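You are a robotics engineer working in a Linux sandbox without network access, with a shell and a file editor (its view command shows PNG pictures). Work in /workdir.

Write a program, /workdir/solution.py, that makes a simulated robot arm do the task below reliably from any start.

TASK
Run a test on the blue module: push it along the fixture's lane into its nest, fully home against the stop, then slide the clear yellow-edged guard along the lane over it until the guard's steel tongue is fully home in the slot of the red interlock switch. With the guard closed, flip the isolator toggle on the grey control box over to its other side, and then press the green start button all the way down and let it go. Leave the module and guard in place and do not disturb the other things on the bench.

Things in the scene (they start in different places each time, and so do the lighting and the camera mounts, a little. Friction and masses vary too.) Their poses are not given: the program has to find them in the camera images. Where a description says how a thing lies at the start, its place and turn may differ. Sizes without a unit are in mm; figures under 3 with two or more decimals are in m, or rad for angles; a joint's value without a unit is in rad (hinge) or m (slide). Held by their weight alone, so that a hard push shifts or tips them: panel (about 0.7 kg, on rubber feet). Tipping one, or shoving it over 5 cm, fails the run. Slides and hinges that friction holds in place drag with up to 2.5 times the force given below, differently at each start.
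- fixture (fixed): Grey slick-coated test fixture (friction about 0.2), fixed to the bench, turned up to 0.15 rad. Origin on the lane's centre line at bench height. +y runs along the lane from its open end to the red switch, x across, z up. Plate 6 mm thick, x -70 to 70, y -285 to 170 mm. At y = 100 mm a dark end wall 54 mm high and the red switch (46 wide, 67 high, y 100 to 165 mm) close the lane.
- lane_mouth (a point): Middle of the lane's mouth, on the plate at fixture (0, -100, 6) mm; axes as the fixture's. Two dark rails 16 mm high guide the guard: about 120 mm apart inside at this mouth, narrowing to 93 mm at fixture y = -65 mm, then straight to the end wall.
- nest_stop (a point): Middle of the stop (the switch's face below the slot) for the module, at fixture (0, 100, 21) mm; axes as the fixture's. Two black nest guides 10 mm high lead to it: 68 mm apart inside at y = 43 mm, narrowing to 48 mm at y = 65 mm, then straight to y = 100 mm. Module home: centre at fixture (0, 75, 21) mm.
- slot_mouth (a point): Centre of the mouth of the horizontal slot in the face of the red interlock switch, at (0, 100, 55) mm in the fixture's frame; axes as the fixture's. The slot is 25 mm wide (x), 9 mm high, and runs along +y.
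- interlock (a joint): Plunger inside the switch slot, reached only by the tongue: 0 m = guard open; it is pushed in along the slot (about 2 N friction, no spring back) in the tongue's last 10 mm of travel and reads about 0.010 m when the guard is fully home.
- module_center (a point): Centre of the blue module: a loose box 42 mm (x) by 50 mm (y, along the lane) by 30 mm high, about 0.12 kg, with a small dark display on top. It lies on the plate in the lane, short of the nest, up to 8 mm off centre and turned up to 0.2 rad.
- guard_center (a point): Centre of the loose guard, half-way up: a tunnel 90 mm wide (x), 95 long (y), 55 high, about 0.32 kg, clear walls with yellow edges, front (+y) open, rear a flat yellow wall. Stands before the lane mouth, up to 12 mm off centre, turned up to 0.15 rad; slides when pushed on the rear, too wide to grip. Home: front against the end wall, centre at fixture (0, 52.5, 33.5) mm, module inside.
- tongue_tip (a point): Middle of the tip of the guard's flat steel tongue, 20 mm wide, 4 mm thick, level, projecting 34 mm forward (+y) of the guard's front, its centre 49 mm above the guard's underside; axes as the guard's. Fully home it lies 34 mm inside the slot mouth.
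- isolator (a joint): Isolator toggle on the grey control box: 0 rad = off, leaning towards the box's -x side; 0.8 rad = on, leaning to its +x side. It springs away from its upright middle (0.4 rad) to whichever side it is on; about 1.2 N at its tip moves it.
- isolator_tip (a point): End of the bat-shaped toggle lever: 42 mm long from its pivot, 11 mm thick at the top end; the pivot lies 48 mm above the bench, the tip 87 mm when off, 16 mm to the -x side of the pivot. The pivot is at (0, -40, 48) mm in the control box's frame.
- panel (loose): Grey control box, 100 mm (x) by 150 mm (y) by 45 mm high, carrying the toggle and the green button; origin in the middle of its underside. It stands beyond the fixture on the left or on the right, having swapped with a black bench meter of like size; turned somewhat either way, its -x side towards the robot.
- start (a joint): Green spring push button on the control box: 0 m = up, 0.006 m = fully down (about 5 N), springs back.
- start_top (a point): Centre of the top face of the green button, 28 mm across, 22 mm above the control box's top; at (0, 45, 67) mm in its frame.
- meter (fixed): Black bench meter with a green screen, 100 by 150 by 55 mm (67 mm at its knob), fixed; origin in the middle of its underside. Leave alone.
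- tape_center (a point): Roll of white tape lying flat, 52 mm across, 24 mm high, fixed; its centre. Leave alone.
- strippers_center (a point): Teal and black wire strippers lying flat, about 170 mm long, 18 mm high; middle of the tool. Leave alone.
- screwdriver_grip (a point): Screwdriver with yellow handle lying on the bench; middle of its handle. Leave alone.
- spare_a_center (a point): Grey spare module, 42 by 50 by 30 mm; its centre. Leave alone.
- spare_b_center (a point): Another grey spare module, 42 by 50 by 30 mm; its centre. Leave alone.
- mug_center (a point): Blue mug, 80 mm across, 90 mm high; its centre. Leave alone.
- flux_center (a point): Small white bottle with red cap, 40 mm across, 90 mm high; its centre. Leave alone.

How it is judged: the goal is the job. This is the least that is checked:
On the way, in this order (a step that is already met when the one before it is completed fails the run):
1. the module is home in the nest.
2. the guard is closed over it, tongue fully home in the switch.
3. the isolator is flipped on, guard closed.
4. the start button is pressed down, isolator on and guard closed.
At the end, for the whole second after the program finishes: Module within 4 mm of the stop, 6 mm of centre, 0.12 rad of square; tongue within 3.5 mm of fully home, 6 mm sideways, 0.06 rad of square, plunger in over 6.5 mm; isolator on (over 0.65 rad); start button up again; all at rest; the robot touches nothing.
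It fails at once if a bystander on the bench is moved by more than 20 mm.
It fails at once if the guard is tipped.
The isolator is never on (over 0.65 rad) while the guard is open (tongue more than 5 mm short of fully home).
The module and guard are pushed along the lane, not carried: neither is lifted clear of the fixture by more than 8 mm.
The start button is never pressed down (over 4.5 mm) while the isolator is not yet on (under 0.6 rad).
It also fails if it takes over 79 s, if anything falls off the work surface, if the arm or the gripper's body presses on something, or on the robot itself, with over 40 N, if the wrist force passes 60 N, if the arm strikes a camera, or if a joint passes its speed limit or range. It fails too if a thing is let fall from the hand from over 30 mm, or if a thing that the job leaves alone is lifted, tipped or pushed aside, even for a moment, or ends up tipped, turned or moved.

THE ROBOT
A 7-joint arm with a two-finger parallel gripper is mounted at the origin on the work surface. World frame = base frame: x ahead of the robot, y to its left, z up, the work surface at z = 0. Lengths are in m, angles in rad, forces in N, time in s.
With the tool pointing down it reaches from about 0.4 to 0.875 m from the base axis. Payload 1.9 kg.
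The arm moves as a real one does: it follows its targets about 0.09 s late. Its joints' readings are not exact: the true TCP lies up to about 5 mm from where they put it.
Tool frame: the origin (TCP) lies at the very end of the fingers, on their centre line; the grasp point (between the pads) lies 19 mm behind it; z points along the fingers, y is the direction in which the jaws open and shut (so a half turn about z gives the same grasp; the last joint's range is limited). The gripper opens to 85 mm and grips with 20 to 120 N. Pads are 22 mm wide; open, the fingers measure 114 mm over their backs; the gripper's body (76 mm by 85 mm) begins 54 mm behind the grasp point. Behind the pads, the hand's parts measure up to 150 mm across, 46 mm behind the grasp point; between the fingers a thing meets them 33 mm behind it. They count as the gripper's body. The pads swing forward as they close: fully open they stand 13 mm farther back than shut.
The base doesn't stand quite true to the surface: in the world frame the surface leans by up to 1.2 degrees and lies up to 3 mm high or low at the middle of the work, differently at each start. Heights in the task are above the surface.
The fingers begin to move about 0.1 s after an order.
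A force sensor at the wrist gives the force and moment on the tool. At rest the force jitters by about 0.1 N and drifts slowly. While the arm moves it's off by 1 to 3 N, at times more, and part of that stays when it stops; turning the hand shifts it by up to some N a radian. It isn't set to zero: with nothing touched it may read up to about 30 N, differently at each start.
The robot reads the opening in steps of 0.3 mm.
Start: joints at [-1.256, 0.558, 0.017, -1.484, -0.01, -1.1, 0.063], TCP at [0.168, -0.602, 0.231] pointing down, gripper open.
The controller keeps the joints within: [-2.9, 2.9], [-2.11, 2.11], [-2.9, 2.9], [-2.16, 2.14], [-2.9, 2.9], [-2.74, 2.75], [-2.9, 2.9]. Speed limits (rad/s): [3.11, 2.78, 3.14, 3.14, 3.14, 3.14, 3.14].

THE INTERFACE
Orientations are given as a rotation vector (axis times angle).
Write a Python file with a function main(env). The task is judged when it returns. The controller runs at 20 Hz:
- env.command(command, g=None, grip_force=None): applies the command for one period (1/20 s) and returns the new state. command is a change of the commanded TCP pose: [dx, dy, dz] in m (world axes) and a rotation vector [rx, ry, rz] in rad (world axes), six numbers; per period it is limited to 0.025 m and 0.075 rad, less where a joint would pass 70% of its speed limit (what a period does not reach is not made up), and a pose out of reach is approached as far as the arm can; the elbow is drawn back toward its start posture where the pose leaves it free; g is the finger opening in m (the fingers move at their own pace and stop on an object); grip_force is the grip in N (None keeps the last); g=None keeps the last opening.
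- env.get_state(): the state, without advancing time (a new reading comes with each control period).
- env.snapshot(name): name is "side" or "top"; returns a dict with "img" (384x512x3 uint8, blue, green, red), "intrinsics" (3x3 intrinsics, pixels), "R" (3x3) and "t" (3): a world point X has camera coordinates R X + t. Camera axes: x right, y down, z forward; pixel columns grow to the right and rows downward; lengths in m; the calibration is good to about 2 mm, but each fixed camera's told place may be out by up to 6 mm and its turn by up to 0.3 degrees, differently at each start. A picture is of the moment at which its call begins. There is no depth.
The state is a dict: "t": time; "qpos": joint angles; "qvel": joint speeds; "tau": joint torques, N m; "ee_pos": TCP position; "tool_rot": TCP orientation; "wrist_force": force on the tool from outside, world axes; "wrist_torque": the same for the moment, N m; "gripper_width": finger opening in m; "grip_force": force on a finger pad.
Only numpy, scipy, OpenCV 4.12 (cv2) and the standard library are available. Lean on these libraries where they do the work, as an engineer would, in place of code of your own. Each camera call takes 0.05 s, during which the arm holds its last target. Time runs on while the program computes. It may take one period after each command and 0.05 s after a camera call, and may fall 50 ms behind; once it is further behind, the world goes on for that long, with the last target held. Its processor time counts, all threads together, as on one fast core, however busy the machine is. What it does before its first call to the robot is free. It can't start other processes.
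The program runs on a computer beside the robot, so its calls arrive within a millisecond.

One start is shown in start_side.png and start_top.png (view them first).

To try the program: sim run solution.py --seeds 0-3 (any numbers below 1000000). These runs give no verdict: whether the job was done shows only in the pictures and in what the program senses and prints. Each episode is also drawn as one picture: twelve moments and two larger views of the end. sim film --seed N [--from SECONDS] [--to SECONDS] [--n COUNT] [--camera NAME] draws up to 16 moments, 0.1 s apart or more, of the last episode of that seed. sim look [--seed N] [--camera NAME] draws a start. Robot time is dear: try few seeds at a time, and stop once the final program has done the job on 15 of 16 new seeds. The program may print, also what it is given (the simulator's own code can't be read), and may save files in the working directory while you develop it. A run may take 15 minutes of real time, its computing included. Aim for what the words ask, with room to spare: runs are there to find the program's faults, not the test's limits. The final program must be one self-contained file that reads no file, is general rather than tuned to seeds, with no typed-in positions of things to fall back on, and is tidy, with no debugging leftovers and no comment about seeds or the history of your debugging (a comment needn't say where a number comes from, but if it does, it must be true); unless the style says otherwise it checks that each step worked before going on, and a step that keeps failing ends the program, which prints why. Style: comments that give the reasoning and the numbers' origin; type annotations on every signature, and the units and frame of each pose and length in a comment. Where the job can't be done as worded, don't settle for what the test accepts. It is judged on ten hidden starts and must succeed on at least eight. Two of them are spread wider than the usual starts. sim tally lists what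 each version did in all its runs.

View /workdir/start_side.png

View /workdir/start_top.png

```bash
cd /workdir; ls -la; sim --help; sim run --help; sim look --help; sim film --help; python3 -V; nproc
```

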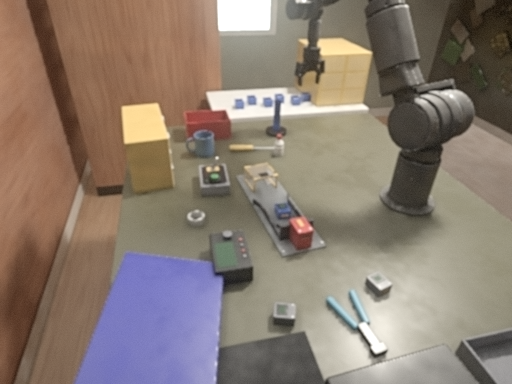

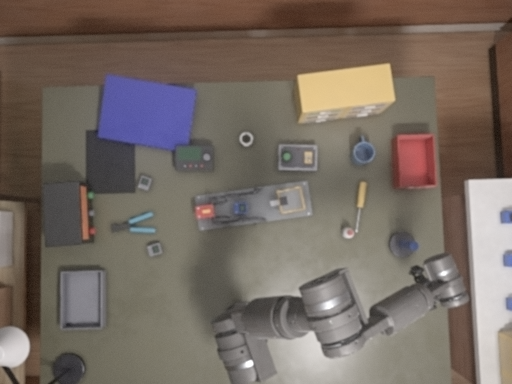

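```text
total 500
drwxr-xr-x  3 agent agent   4096 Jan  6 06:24 .
drwxr-xr-x 23 root  root    4096 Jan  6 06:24 ..
drwxr-xr-x  2 agent agent   4096 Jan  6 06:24 pics
-rw-r--r--  1 agent agent 255949 Jan  1  1970 start_side.png
-rw-r--r--  1 agent agent 239784 Jan  1  1970 start_top.png
usage: sim [-h] {run,look,film,tally} ...

positional arguments:
  {run,look,film,tally}

options:
  -h, --help            show this help message and exit
usage: sim run [-h] [--seeds SEEDS] [--film] program

positional arguments:
  program

options:
  -h, --help     show this help message and exit
  --seeds SEEDS
  --film
usage: sim look [-h] [--seed SEED] [--camera CAMERA]

options:
  -h, --help       show this help message and exit
  --seed SEED
  --camera CAMERA
usage: sim film [-h] [--seed SEED] [--from START] [--to STOP] [--n N]
                [--camera CAMERA]

options:
  -h, --help       show this help message and exit
  --seed SEED
  --from START
  --to STOP
  --n N
  --camera CAMERA
Python 3.13.15
4
```

```bash
cd /workdir; mkdir -p data; cat > cap.py <<'E'
import numpy as np, pickle, os, time
def main(env):
    s=env.get_state()
    d={'state':s}
    for n in('top','side'):
        d[n]=[env.snapshot(n) for _ in range(4)]
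    k=len(os.listdir('data'))
    pickle.dump(d,open(f'data/cap{k}.pkl','wb'))
    print(k, s)
    for n in('top','side'):
        c=d[n][0]; print(n,c['intrinsics'],c['R'],-np.array(c['R']).T@c['t'])
        print(np.std(d[n][0]['img'].astype(float)-d[n][1]['img']))
E
sim run cap.py --seeds 0-3; ls pics data; sim look --seed 5; sim tally
```

```text
seed 0: ran (1.7 s)
  peaks (forces smoothed over 0.04 s; joint_speed as a share of its limit): {'wrist_N': 0.1, 'joint_speed': 0.0}
  printed:
    3 {'t': 0.0, 'qpos': array([-1.25579697,  0.55885976,  0.01740168, -1.48482592, -0.01020719,
           -1.09961433,  0.06260945]), 'qvel': array([-0.00253107, -0.00107733, -0.00209703, -0.00026056,  0.00112983,
            0.00390985,  0.00041838]), 'tau': array([-3.11748580e-01, -7.72447761e+01, -2.40062749e+00,  1.98350094e+01,
           -7.28706328e-01,  1.39290441e-02,  3.87336195e-02]), 'ee_pos': array([ 0.16777118, -0.6017153 ,  0.23041554]), 'tool_rot': array([-2.50112674e+00,  1.89937125e+00,  1.99407934e-03]), 'wrist_force': array([  3.59437077,   6.97553356, -11.68830207]), 'wrist_torque': array([ 0.23240234, -0.01314822,  0.0604959 ]), 'grip_force': 0.0, 'gripper_width': 0.085536}
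    top [[480.34161963   0.         250.46761708]
     [  0.         480.34161963 186.50613873]
     [  0.           0.           1.        ]] [[-0.0073587  -0.99991937 -0.01034873]
     [-0.9976303   0.00804905 -0.06833013]
     [ 0.06840792  0.00982139 -0.99760909]] [ 0.41089882 -0.07769169  1.88774198]
    2.407455007899983
    side [[357.77031815   0.         255.94306377]
     [  0.         357.77031815 185.89604697]
     [  0.           0.           1.        ]] [[-0.97124458  0.23714025  0.02117686]
     [ 0.11309738  0.53781373 -0.83544322]
     [-0.20950642 -0.80902466 -0.54916861]] [0.77638566 0.86499152 0.7079361 ]
    2.5018382764916582
seed 1: ran (1.7 s)
  peaks (forces smoothed over 0.04 s; joint_speed as a share of its limit): {'wrist_N': 0.09, 'joint_speed': 0.0}
  printed:
    2 {'t': 0.0, 'qpos': array([-1.25582355,  0.55887065,  0.01738172, -1.48483074, -0.01021054,
           -1.09959573,  0.06259751]), 'qvel': array([-0.00242041, -0.00063316,  0.00305418,  0.00172104,  0.00176384,
            0.00206445,  0.00097496]), 'tau': array([ 7.56685056e-01, -7.69733020e+01, -2.05619612e+00,  1.97977052e+01,
           -6.49913902e-01,  1.62412430e-02,  3.81016102e-02]), 'ee_pos': array([ 0.16774389, -0.60172441,  0.23040843]), 'tool_rot': array([-2.50110824e+00,  1.89941636e+00,  2.00213370e-03]), 'wrist_force': array([ 1.05732513, -6.60210057, -3.01269493]), 'wrist_torque': array([ 0.02149962, -0.01928437,  0.02297735]), 'grip_force': 0.0, 'gripper_width': 0.085536}
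    top [[480.34161963   0.         250.46761708]
     [  0.         480.34161963 186.50613873]
     [  0.           0.           1.        ]] [[-0.02020408 -0.99979306 -0.00237266]
     [-0.99810394  0.02030783 -0.05810439]
     [ 0.05814055  0.00119421 -0.99830769]] [ 0.42433551 -0.04401303  1.90812938]
    2.3155745697723367
    side [[357.77031815   0.         255.94306377]
     [  0.         357.77031815 185.89604697]
     [  0.           0.           1.        ]] [[-0.96450635  0.26404418 -0.00285913]
     [ 0.14563713  0.52289224 -0.83986519]
     [-0.2202665  -0.8104717  -0.54278752]] [0.7874189  0.88792055 0.70418071]
    2.4497998028286228
seed 2: ran (1.7 s)
  peaks (forces smoothed over 0.04 s; joint_speed as a share of its limit): {'wrist_N': 0.04, 'joint_speed': 0.0}
  printed:
    0 {'t': 0.0, 'qpos': array([-1.2557755 ,  0.55887263,  0.01739999, -1.48482717, -0.01021073,
           -1.09959374,  0.0626016 ]), 'qvel': array([ 0.00139538,  0.0008674 ,  0.00167831, -0.00211066,  0.00123813,
            0.0016309 ,  0.00014728]), 'tau': array([-5.47652780e-01, -5.01209108e+01, -2.51730196e+00,  1.50506052e+01,
           -7.26820814e-01,  1.85432010e-02, -6.77576908e-03]), 'ee_pos': array([ 0.1677839 , -0.60171706,  0.23040733]), 'tool_rot': array([-2.50116013e+00,  1.89933843e+00,  1.98895313e-03]), 'wrist_force': array([ -0.26814144,  -2.55517639, -10.017843  ]), 'wrist_torque': array([ 0.04978776, -0.14553838,  0.03364993]), 'grip_force': 0.0, 'gripper_width': 0.085536}
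    top [[480.34161963   0.         250.46761708]
     [  0.         480.34161963 186.50613873]
     [  0.           0.           1.        ]] [[ 0.01459199 -0.99988971  0.00276605]
     [-0.99692519 -0.01476161 -0.07695627]
     [ 0.07698861 -0.0016346  -0.99703063]] [ 0.39744045 -0.05567028  1.91064528]
    2.39753745052313
    side [[357.77031815   0.         255.94306377]
     [  0.         357.77031815 185.89604697]
     [  0.           0.           1.        ]] [[-0.97489018  0.22265704  0.00360218]
     [ 0.12376616  0.55520827 -0.82245104]
     [-0.18512447 -0.80135361 -0.5688245 ]] [0.76939558 0.88083936 0.74454192]
    2.281410117291947
seed 3: ran (1.7 s)
  peaks (forces smoothed over 0.04 s; joint_speed as a share of its limit): {'wrist_N': 0.03, 'joint_speed': 0.0}
  printed:
    1 {'t': 0.0, 'qpos': array([-1.25576604,  0.55888659,  0.01740472, -1.48482311, -0.01019338,
           -1.09959826,  0.06260332]), 'qvel': array([ 0.00026383,  0.00137211, -0.00064497, -0.00114135, -0.00027447,
           -0.00174729,  0.00018251]), 'tau': array([-1.02004672e+00, -5.07058110e+01, -2.78113272e+00,  1.48822064e+01,
           -7.48463244e-01,  1.32209111e-02,  4.68709268e-02]), 'ee_pos': array([ 0.16779671, -0.60171266,  0.23039892]), 'tool_rot': array([-2.50114536e+00,  1.89931966e+00,  1.99190649e-03]), 'wrist_force': array([ 3.27793393, -0.03832829,  0.25699792]), 'wrist_torque': array([-0.00640117, -0.04747217,  0.01867757]), 'grip_force': 0.0, 'gripper_width': 0.085536}
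    top [[480.34161963   0.         250.46761708]
     [  0.         480.34161963 186.50613873]
     [  0.           0.           1.        ]] [[ 0.02353535 -0.99968065 -0.00920259]
     [-0.99706535 -0.02280103 -0.07308082]
     [ 0.07284765  0.01089557 -0.99728356]] [ 0.37926732 -0.05694748  1.90756861]
    2.328694746317639
    side [[357.77031815   0.         255.94306377]
     [  0.         357.77031815 185.89604697]
     [  0.           0.           1.        ]] [[-0.97208655  0.23434739 -0.01135969]
     [ 0.13299252  0.51048021 -0.84954279]
     [-0.19328924 -0.82733987 -0.52739739]] [0.74180416 0.89264515 0.7033153 ]
    2.3710131588585455
4 run
data:
cap0.pkl
cap1.pkl
cap2.pkl
cap3.pkl

pics:
picture: /workdir/pics/look_1.png
version 1, cap.py: 4 runs, on seeds 0-3; peak wrist force 0 N, highest fall 0 mm, largest shift of a thing to be left alone 0 mm
The program as it stands hasn't run.
```

```bash
cd /workdir; cat > viewcap.py <<'E'
import pickle,numpy as np,cv2,sys
def crop(c,img,X,w,h,s):
    x=c['intrinsics']@(c['R']@X+c['t']); u,v=x[:2]/x[2]
    M=np.array([[s,0,-s*(u-w/2)],[0,s,-s*(v-h/2)]])
    return cv2.warpAffine(img,M,(w*s,h*s),flags=cv2.INTER_CUBIC)
for k in map(int,sys.argv[1:]):
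    d=pickle.load(open(f'data/cap{k}.pkl','rb'))
    o=[]
    for n in('top','side'):
        img=np.mean([c['img'] for c in d[n]],0).astype(np.uint8)
        o.append(crop(d[n][0],img,np.array([.68,-0.05,0]),190,140,6))
    cv2.imwrite(f'pics/c{k}.png',np.vstack(o))
E
python3 viewcap.py 0 1 2 3
```

View /workdir/pics/c0.png

View /workdir/pics/c1.png

View /workdir/pics/look_1.png

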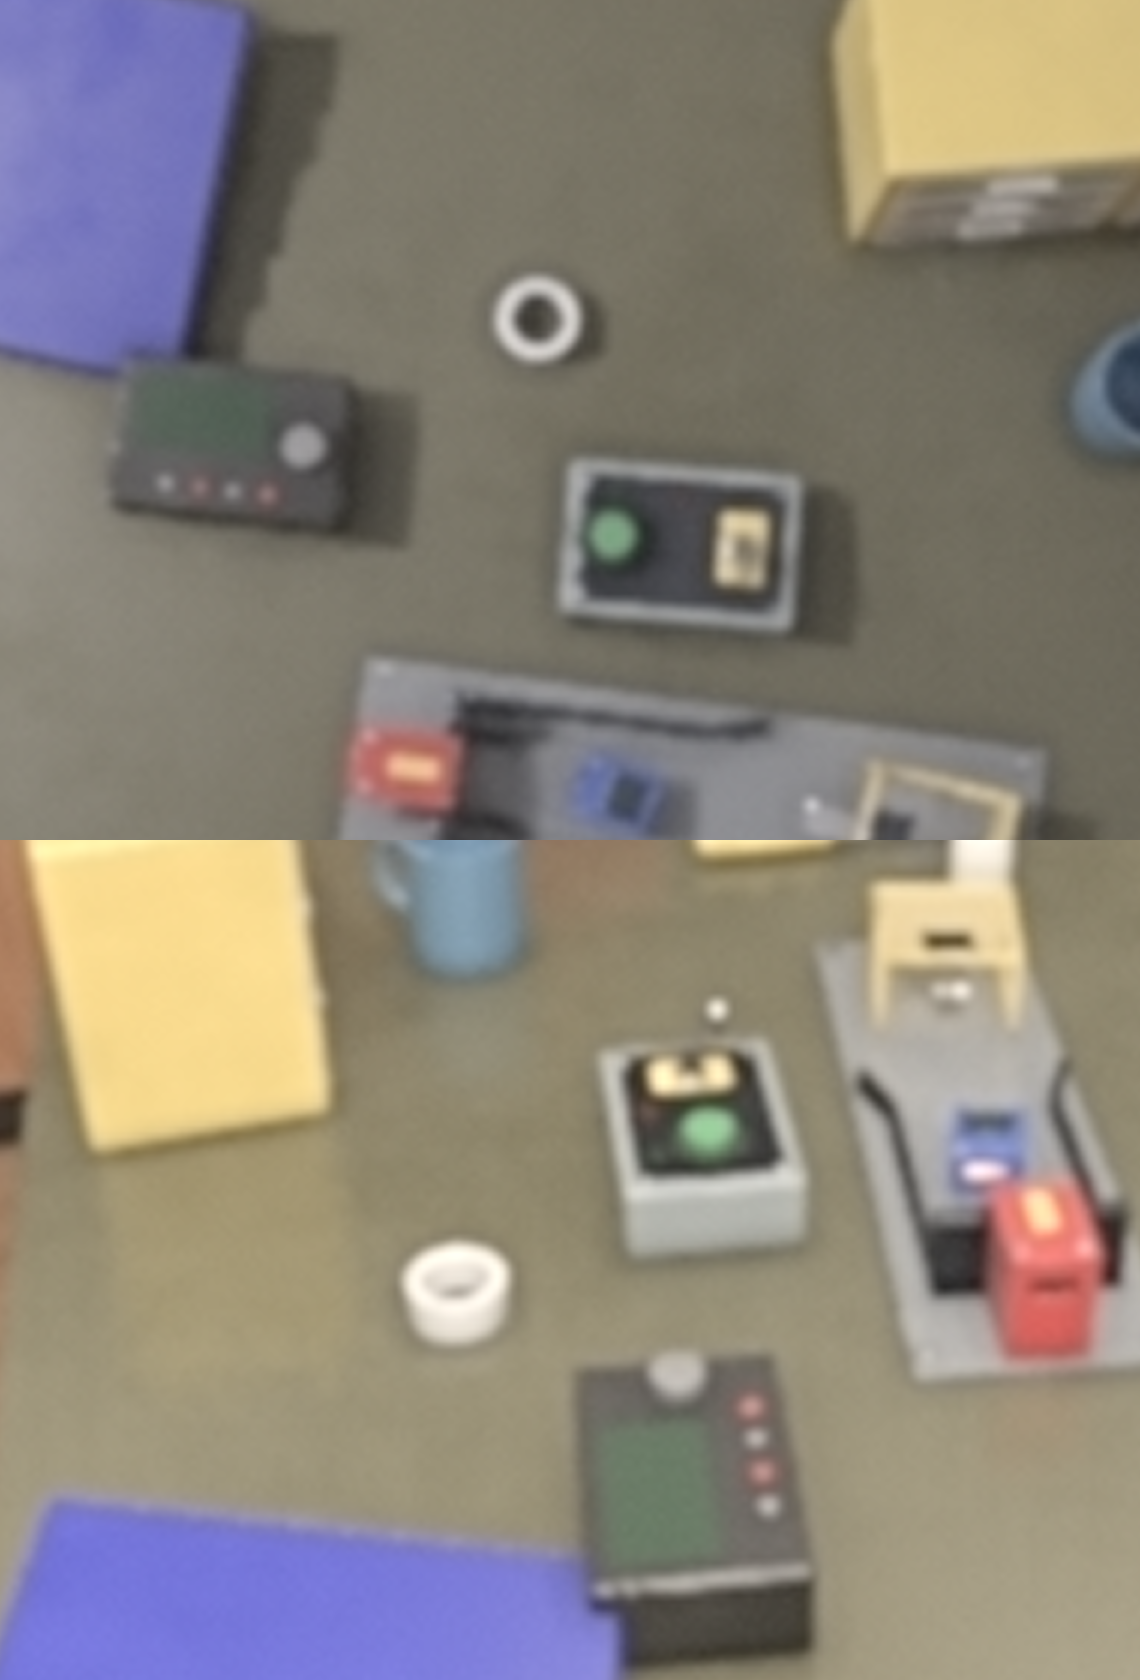

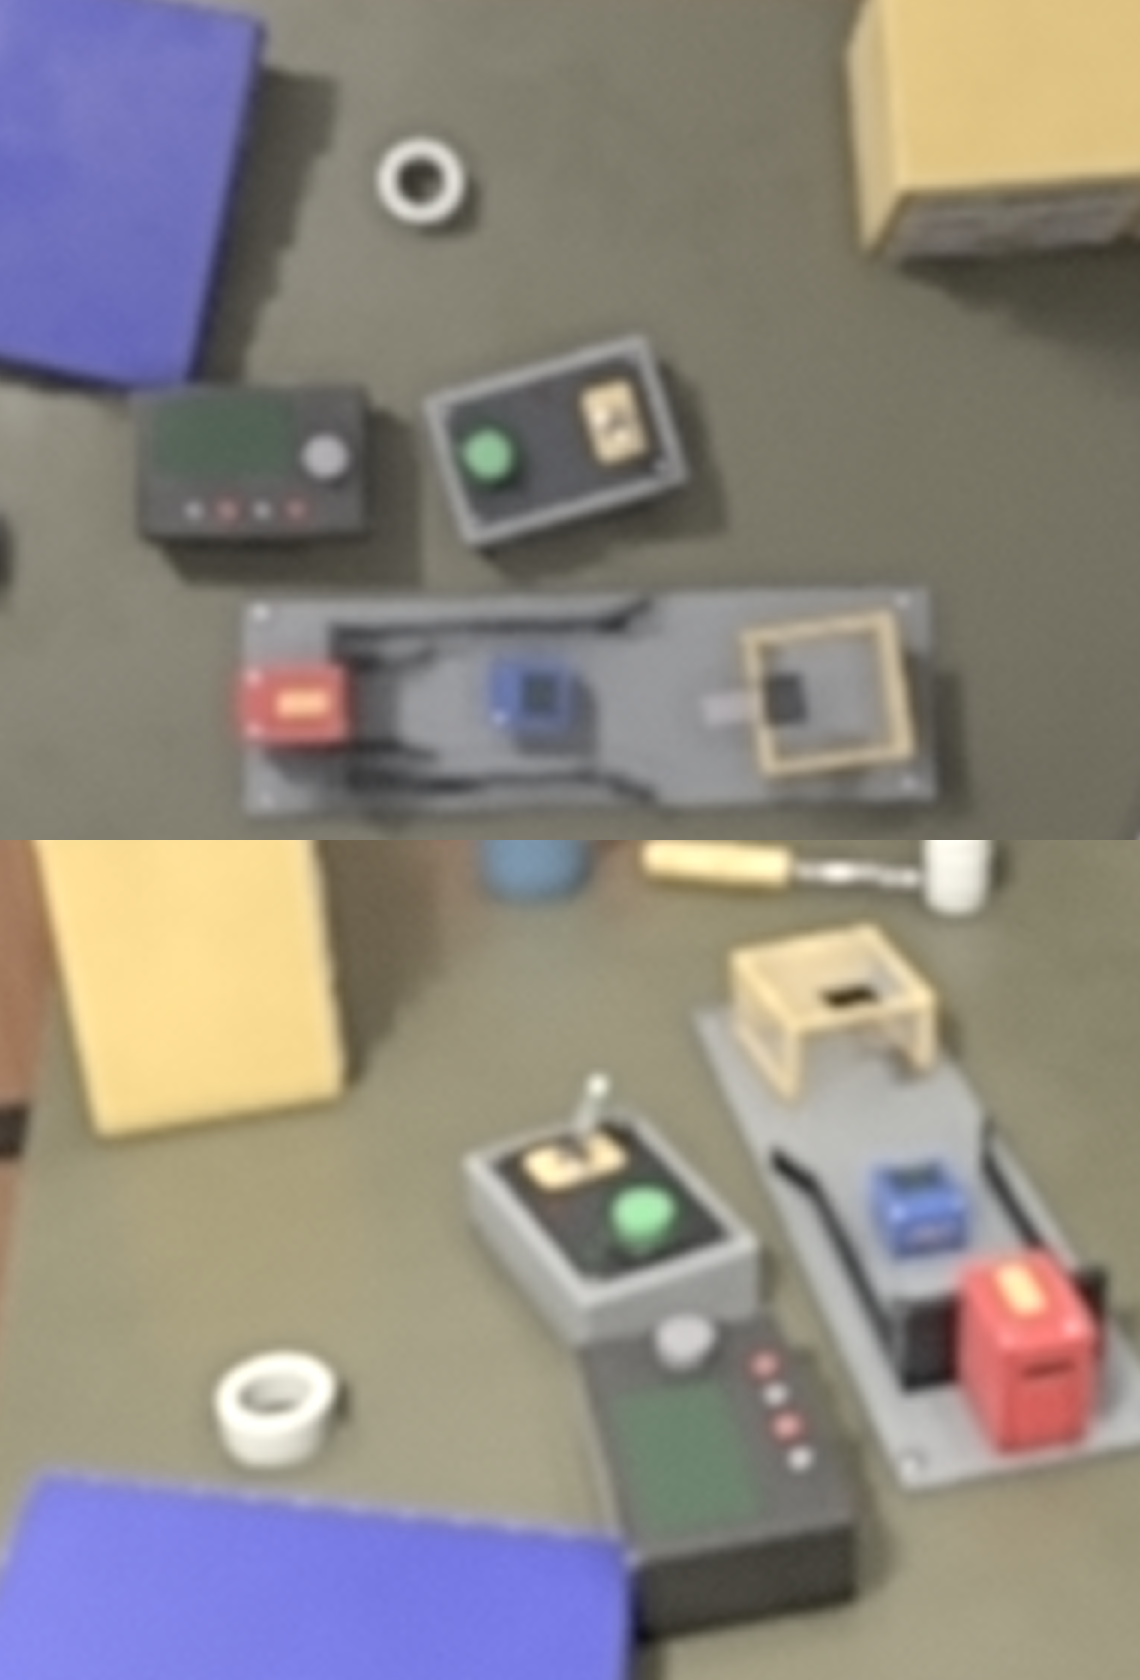

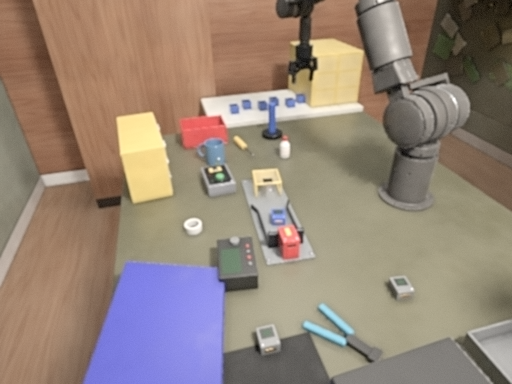

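```bash
cd /workdir; mkdir -p looks; for s in $(seq 0 23); do for c in top side; do p=$(sim look --seed $s --camera $c | awk '{print $2}'); mv $p looks/${c}_$s.png; done; done; python3 -c "
import cv2,numpy as np
ims=[cv2.imread(f'looks/top_{s}.png')[80:320,100:440] for s in range(24)]
cv2.imwrite('pics/m.png',np.vstack([np.hstack(ims[i:i+4]) for i in range(0,24,4)]))
"; sim look --camera wrist; sim tally
```

View /workdir/pics/m.png

```text
version 1, cap.py: 4 runs, on seeds 0-3; peak wrist force 0 N, highest fall 0 mm, largest shift of a thing to be left alone 0 mm
The program as it stands hasn't run.
refused: cameras: side, top
```

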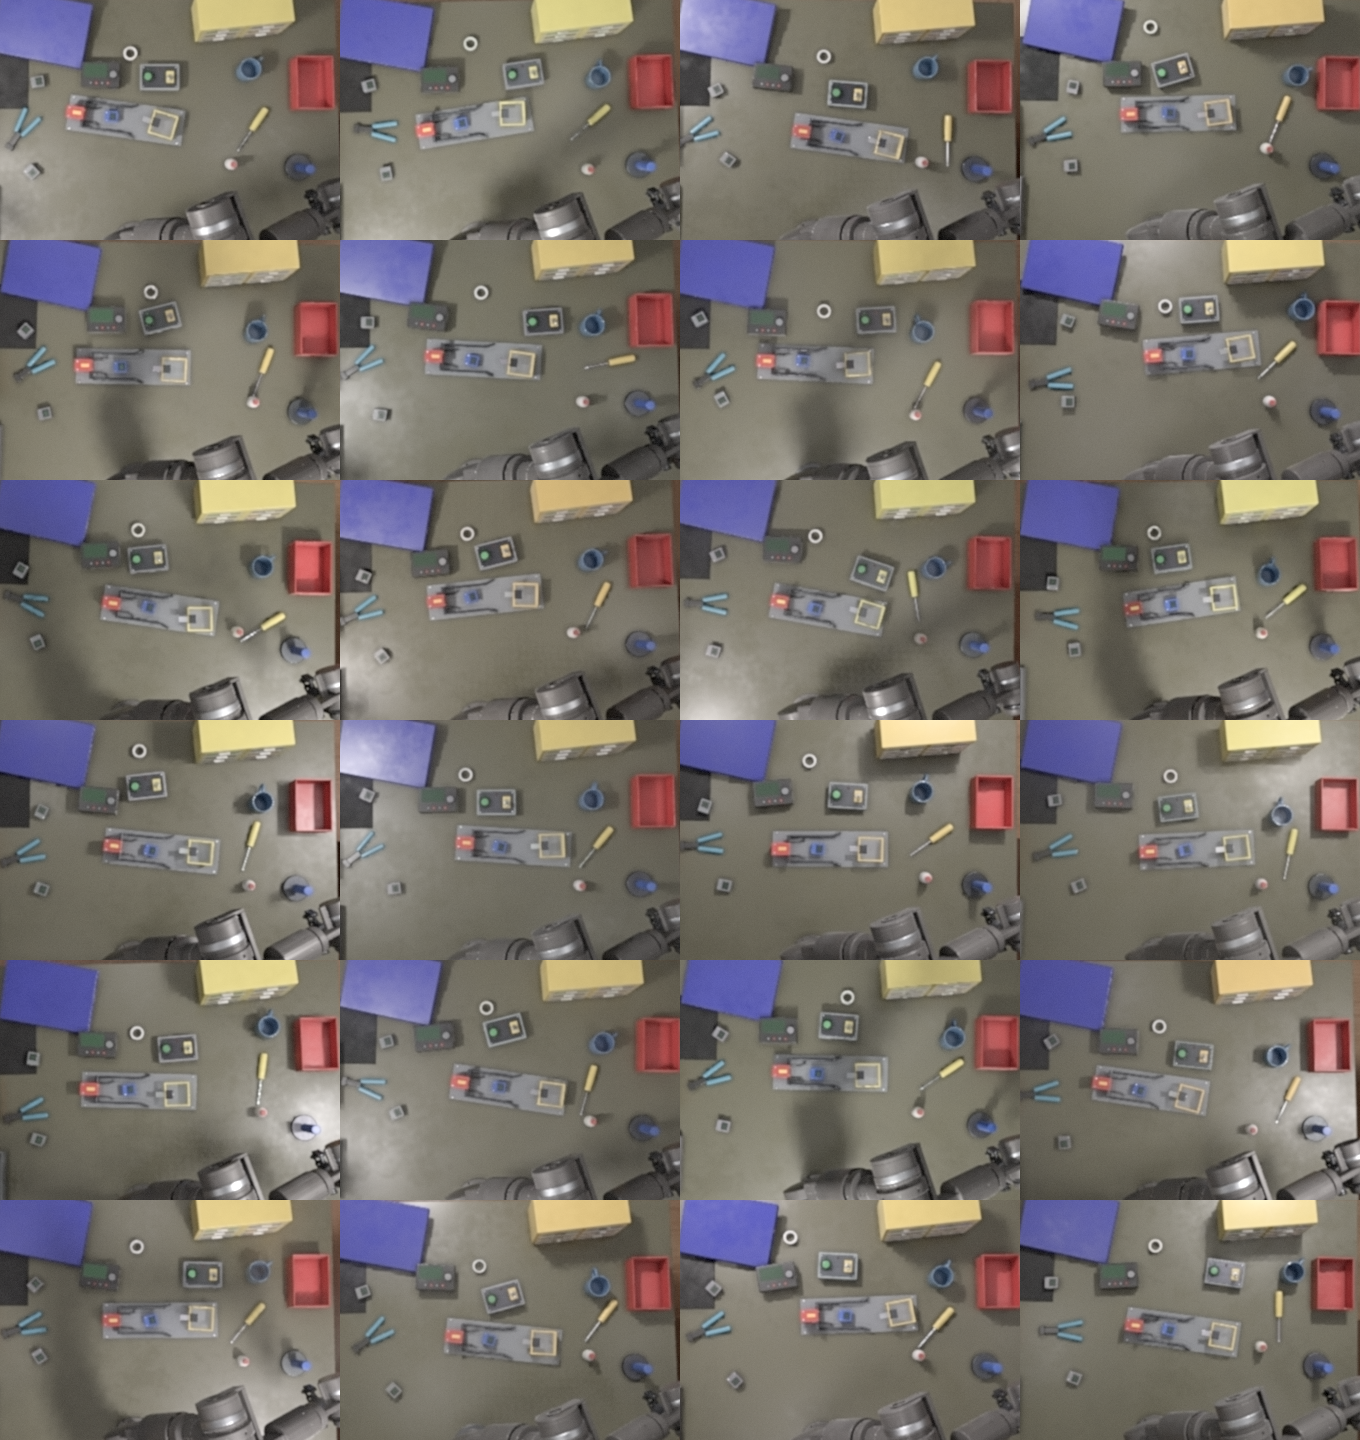

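```bash
cd /workdir; cat > rect.py <<'E'
import pickle,numpy as np,cv2,sys
def load(k,n='top'):
    d=pickle.load(open(f'data/cap{k}.pkl','rb'))
    return d[n][0],np.mean([c['img'] for c in d[n]],0).astype(np.float32)
def back(c,uv,z):
    C=-c['R'].T@c['t']; r=c['R'].T@np.linalg.solve(c['intrinsics'],[*uv,1]); return C+r*(z-C[2])/r[2]
def rect(c,img,pose,z,xr,yr,s=4):
    # rows: -x ; cols: -y
    xs=np.arange(xr,-xr,-1/s)/1000; ys=np.arange(yr[1],yr[0],-1/s)/1000
    Y,X=np.meshgrid(ys,xs); co,si=np.cos(pose[2]),np.sin(pose[2])
    P=np.stack([pose[0]+co*X-si*Y,pose[1]+si*X+co*Y,np.full_like(X,z)],-1)
    q=(P@c['R'].T+c['t'])@c['intrinsics'].T
    o=cv2.remap(img,(q[...,0]/q[...,2]).astype('f4'),(q[...,1]/q[...,2]).astype('f4'),cv2.INTER_CUBIC).clip(0,255).astype('u1')
    for x in range(-(xr//20)*20,xr,20):
        for y in range(-400,400,20):
            cv2.circle(o,(int((yr[1]-y)*s),int((xr-x)*s)),3 if (x==0 and y%100==0) else 1,(255,255,0),-1)
    return o
if __name__=='__main__':
  out=[];out2=[]
  for k in range(4):
    c,img=load(k); b,g,r=cv2.split(img)
    def blobs(m,z):
        n,l,st,ce=cv2.connectedComponentsWithStats(m.astype('u1'))
        return [(st[i,4],back(c,ce[i],z)) for i in range(1,n) if st[i,4]>8]
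    red=blobs((r>1.45*g)&(r>100),.067); gr=blobs((g>1.2*r)&(g>1.15*b)&(g>110),.067); ye=blobs((r>1.3*b)&(g>1.25*b)&(g>140),.05)
    print(k,'red',[(a,p.round(3)) for a,p in red],'\n green',[(a,p.round(3)) for a,p in gr],'\n ye',[(a,p.round(3)) for a,p in ye])
    G=max(gr,key=lambda t:t[0])[1]; Y=min(ye,key=lambda t:np.linalg.norm(t[1]-G))[1]
    d=(G-Y)[:2]; yaw=np.arctan2(-d[0],d[1]); d/=np.linalg.norm(d); o=G[:2]-.045*d
    out2.append(rect(c,img,[*o,yaw],.045,70,(-95,95)))
  cv2.imwrite('pics/p.png',np.vstack([np.hstack(out2[:2]),np.hstack(out2[2:])]))
E
python3 rect.py; python3 -c "
import cv2,numpy as np
a=cv2.imread('looks/side_5.png')[0:110,260:350]
cv2.imwrite('pics/g.png',cv2.resize(a,None,fx=8,fy=8,interpolation=cv2.INTER_CUBIC))"
```

View /workdir/pics/p.png

View /workdir/pics/g.png

```text
0 red [(np.int32(2393), array([ 0.627, -0.673,  0.067])), (np.int32(146), array([0.443, 0.05 , 0.067])), (np.int32(29), array([0.39 , 0.6  , 0.067]))] 
 green [(np.int32(40), array([ 0.596, -0.079,  0.067]))] 
 ye [(np.int32(3846), array([ 0.926, -0.417,  0.05 ])), (np.int32(154), array([ 0.465, -0.512,  0.05 ])), (np.int32(129), array([-0.059, -0.978,  0.05 ]))]
1 red [(np.int32(2364), array([ 0.618, -0.683,  0.067])), (np.int32(18), array([0.536, 0.6  , 0.067])), (np.int32(24), array([0.467, 0.594, 0.067])), (np.int32(168), array([0.48 , 0.12 , 0.067])), (np.int32(22), array([0.389, 0.589, 0.067]))] 
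 green [(np.int32(55), array([0.646, 0.002, 0.067]))] 
 ye [(np.int32(3909), array([ 0.919, -0.425,  0.05 ])), (np.int32(151), array([ 0.521, -0.471,  0.05 ])), (np.int32(40), array([-0.045, -1.012,  0.05 ]))]
2 red [(np.int32(2411), array([ 0.617, -0.661,  0.067])), (np.int32(136), array([0.427, 0.607, 0.067])), (np.int32(192), array([0.451, 0.208, 0.067]))] 
 green [(np.int32(46), array([ 0.655, -0.126,  0.067]))] 
 ye [(np.int32(4102), array([ 0.906, -0.402,  0.05 ])), (np.int32(147), array([ 0.495, -0.46 ,  0.05 ])), (np.int32(11), array([0.452, 0.209, 0.05 ])), (np.int32(768), array([-0.138, -0.988,  0.05 ]))]
3 red [(np.int32(2508), array([ 0.623, -0.674,  0.067])), (np.int32(80), array([0.497, 0.61 , 0.067])), (np.int32(192), array([0.518, 0.222, 0.067])), (np.int32(56), array([0.396, 0.604, 0.067]))] 
 green [(np.int32(49), array([ 0.653, -0.049,  0.067]))] 
 ye [(np.int32(4145), array([ 0.917, -0.416,  0.05 ])), (np.int32(173), array([ 0.487, -0.471,  0.05 ])), (np.int32(10), array([0.519, 0.224, 0.05 ])), (np.int32(771), array([-0.123, -0.992,  0.05 ]))]
```

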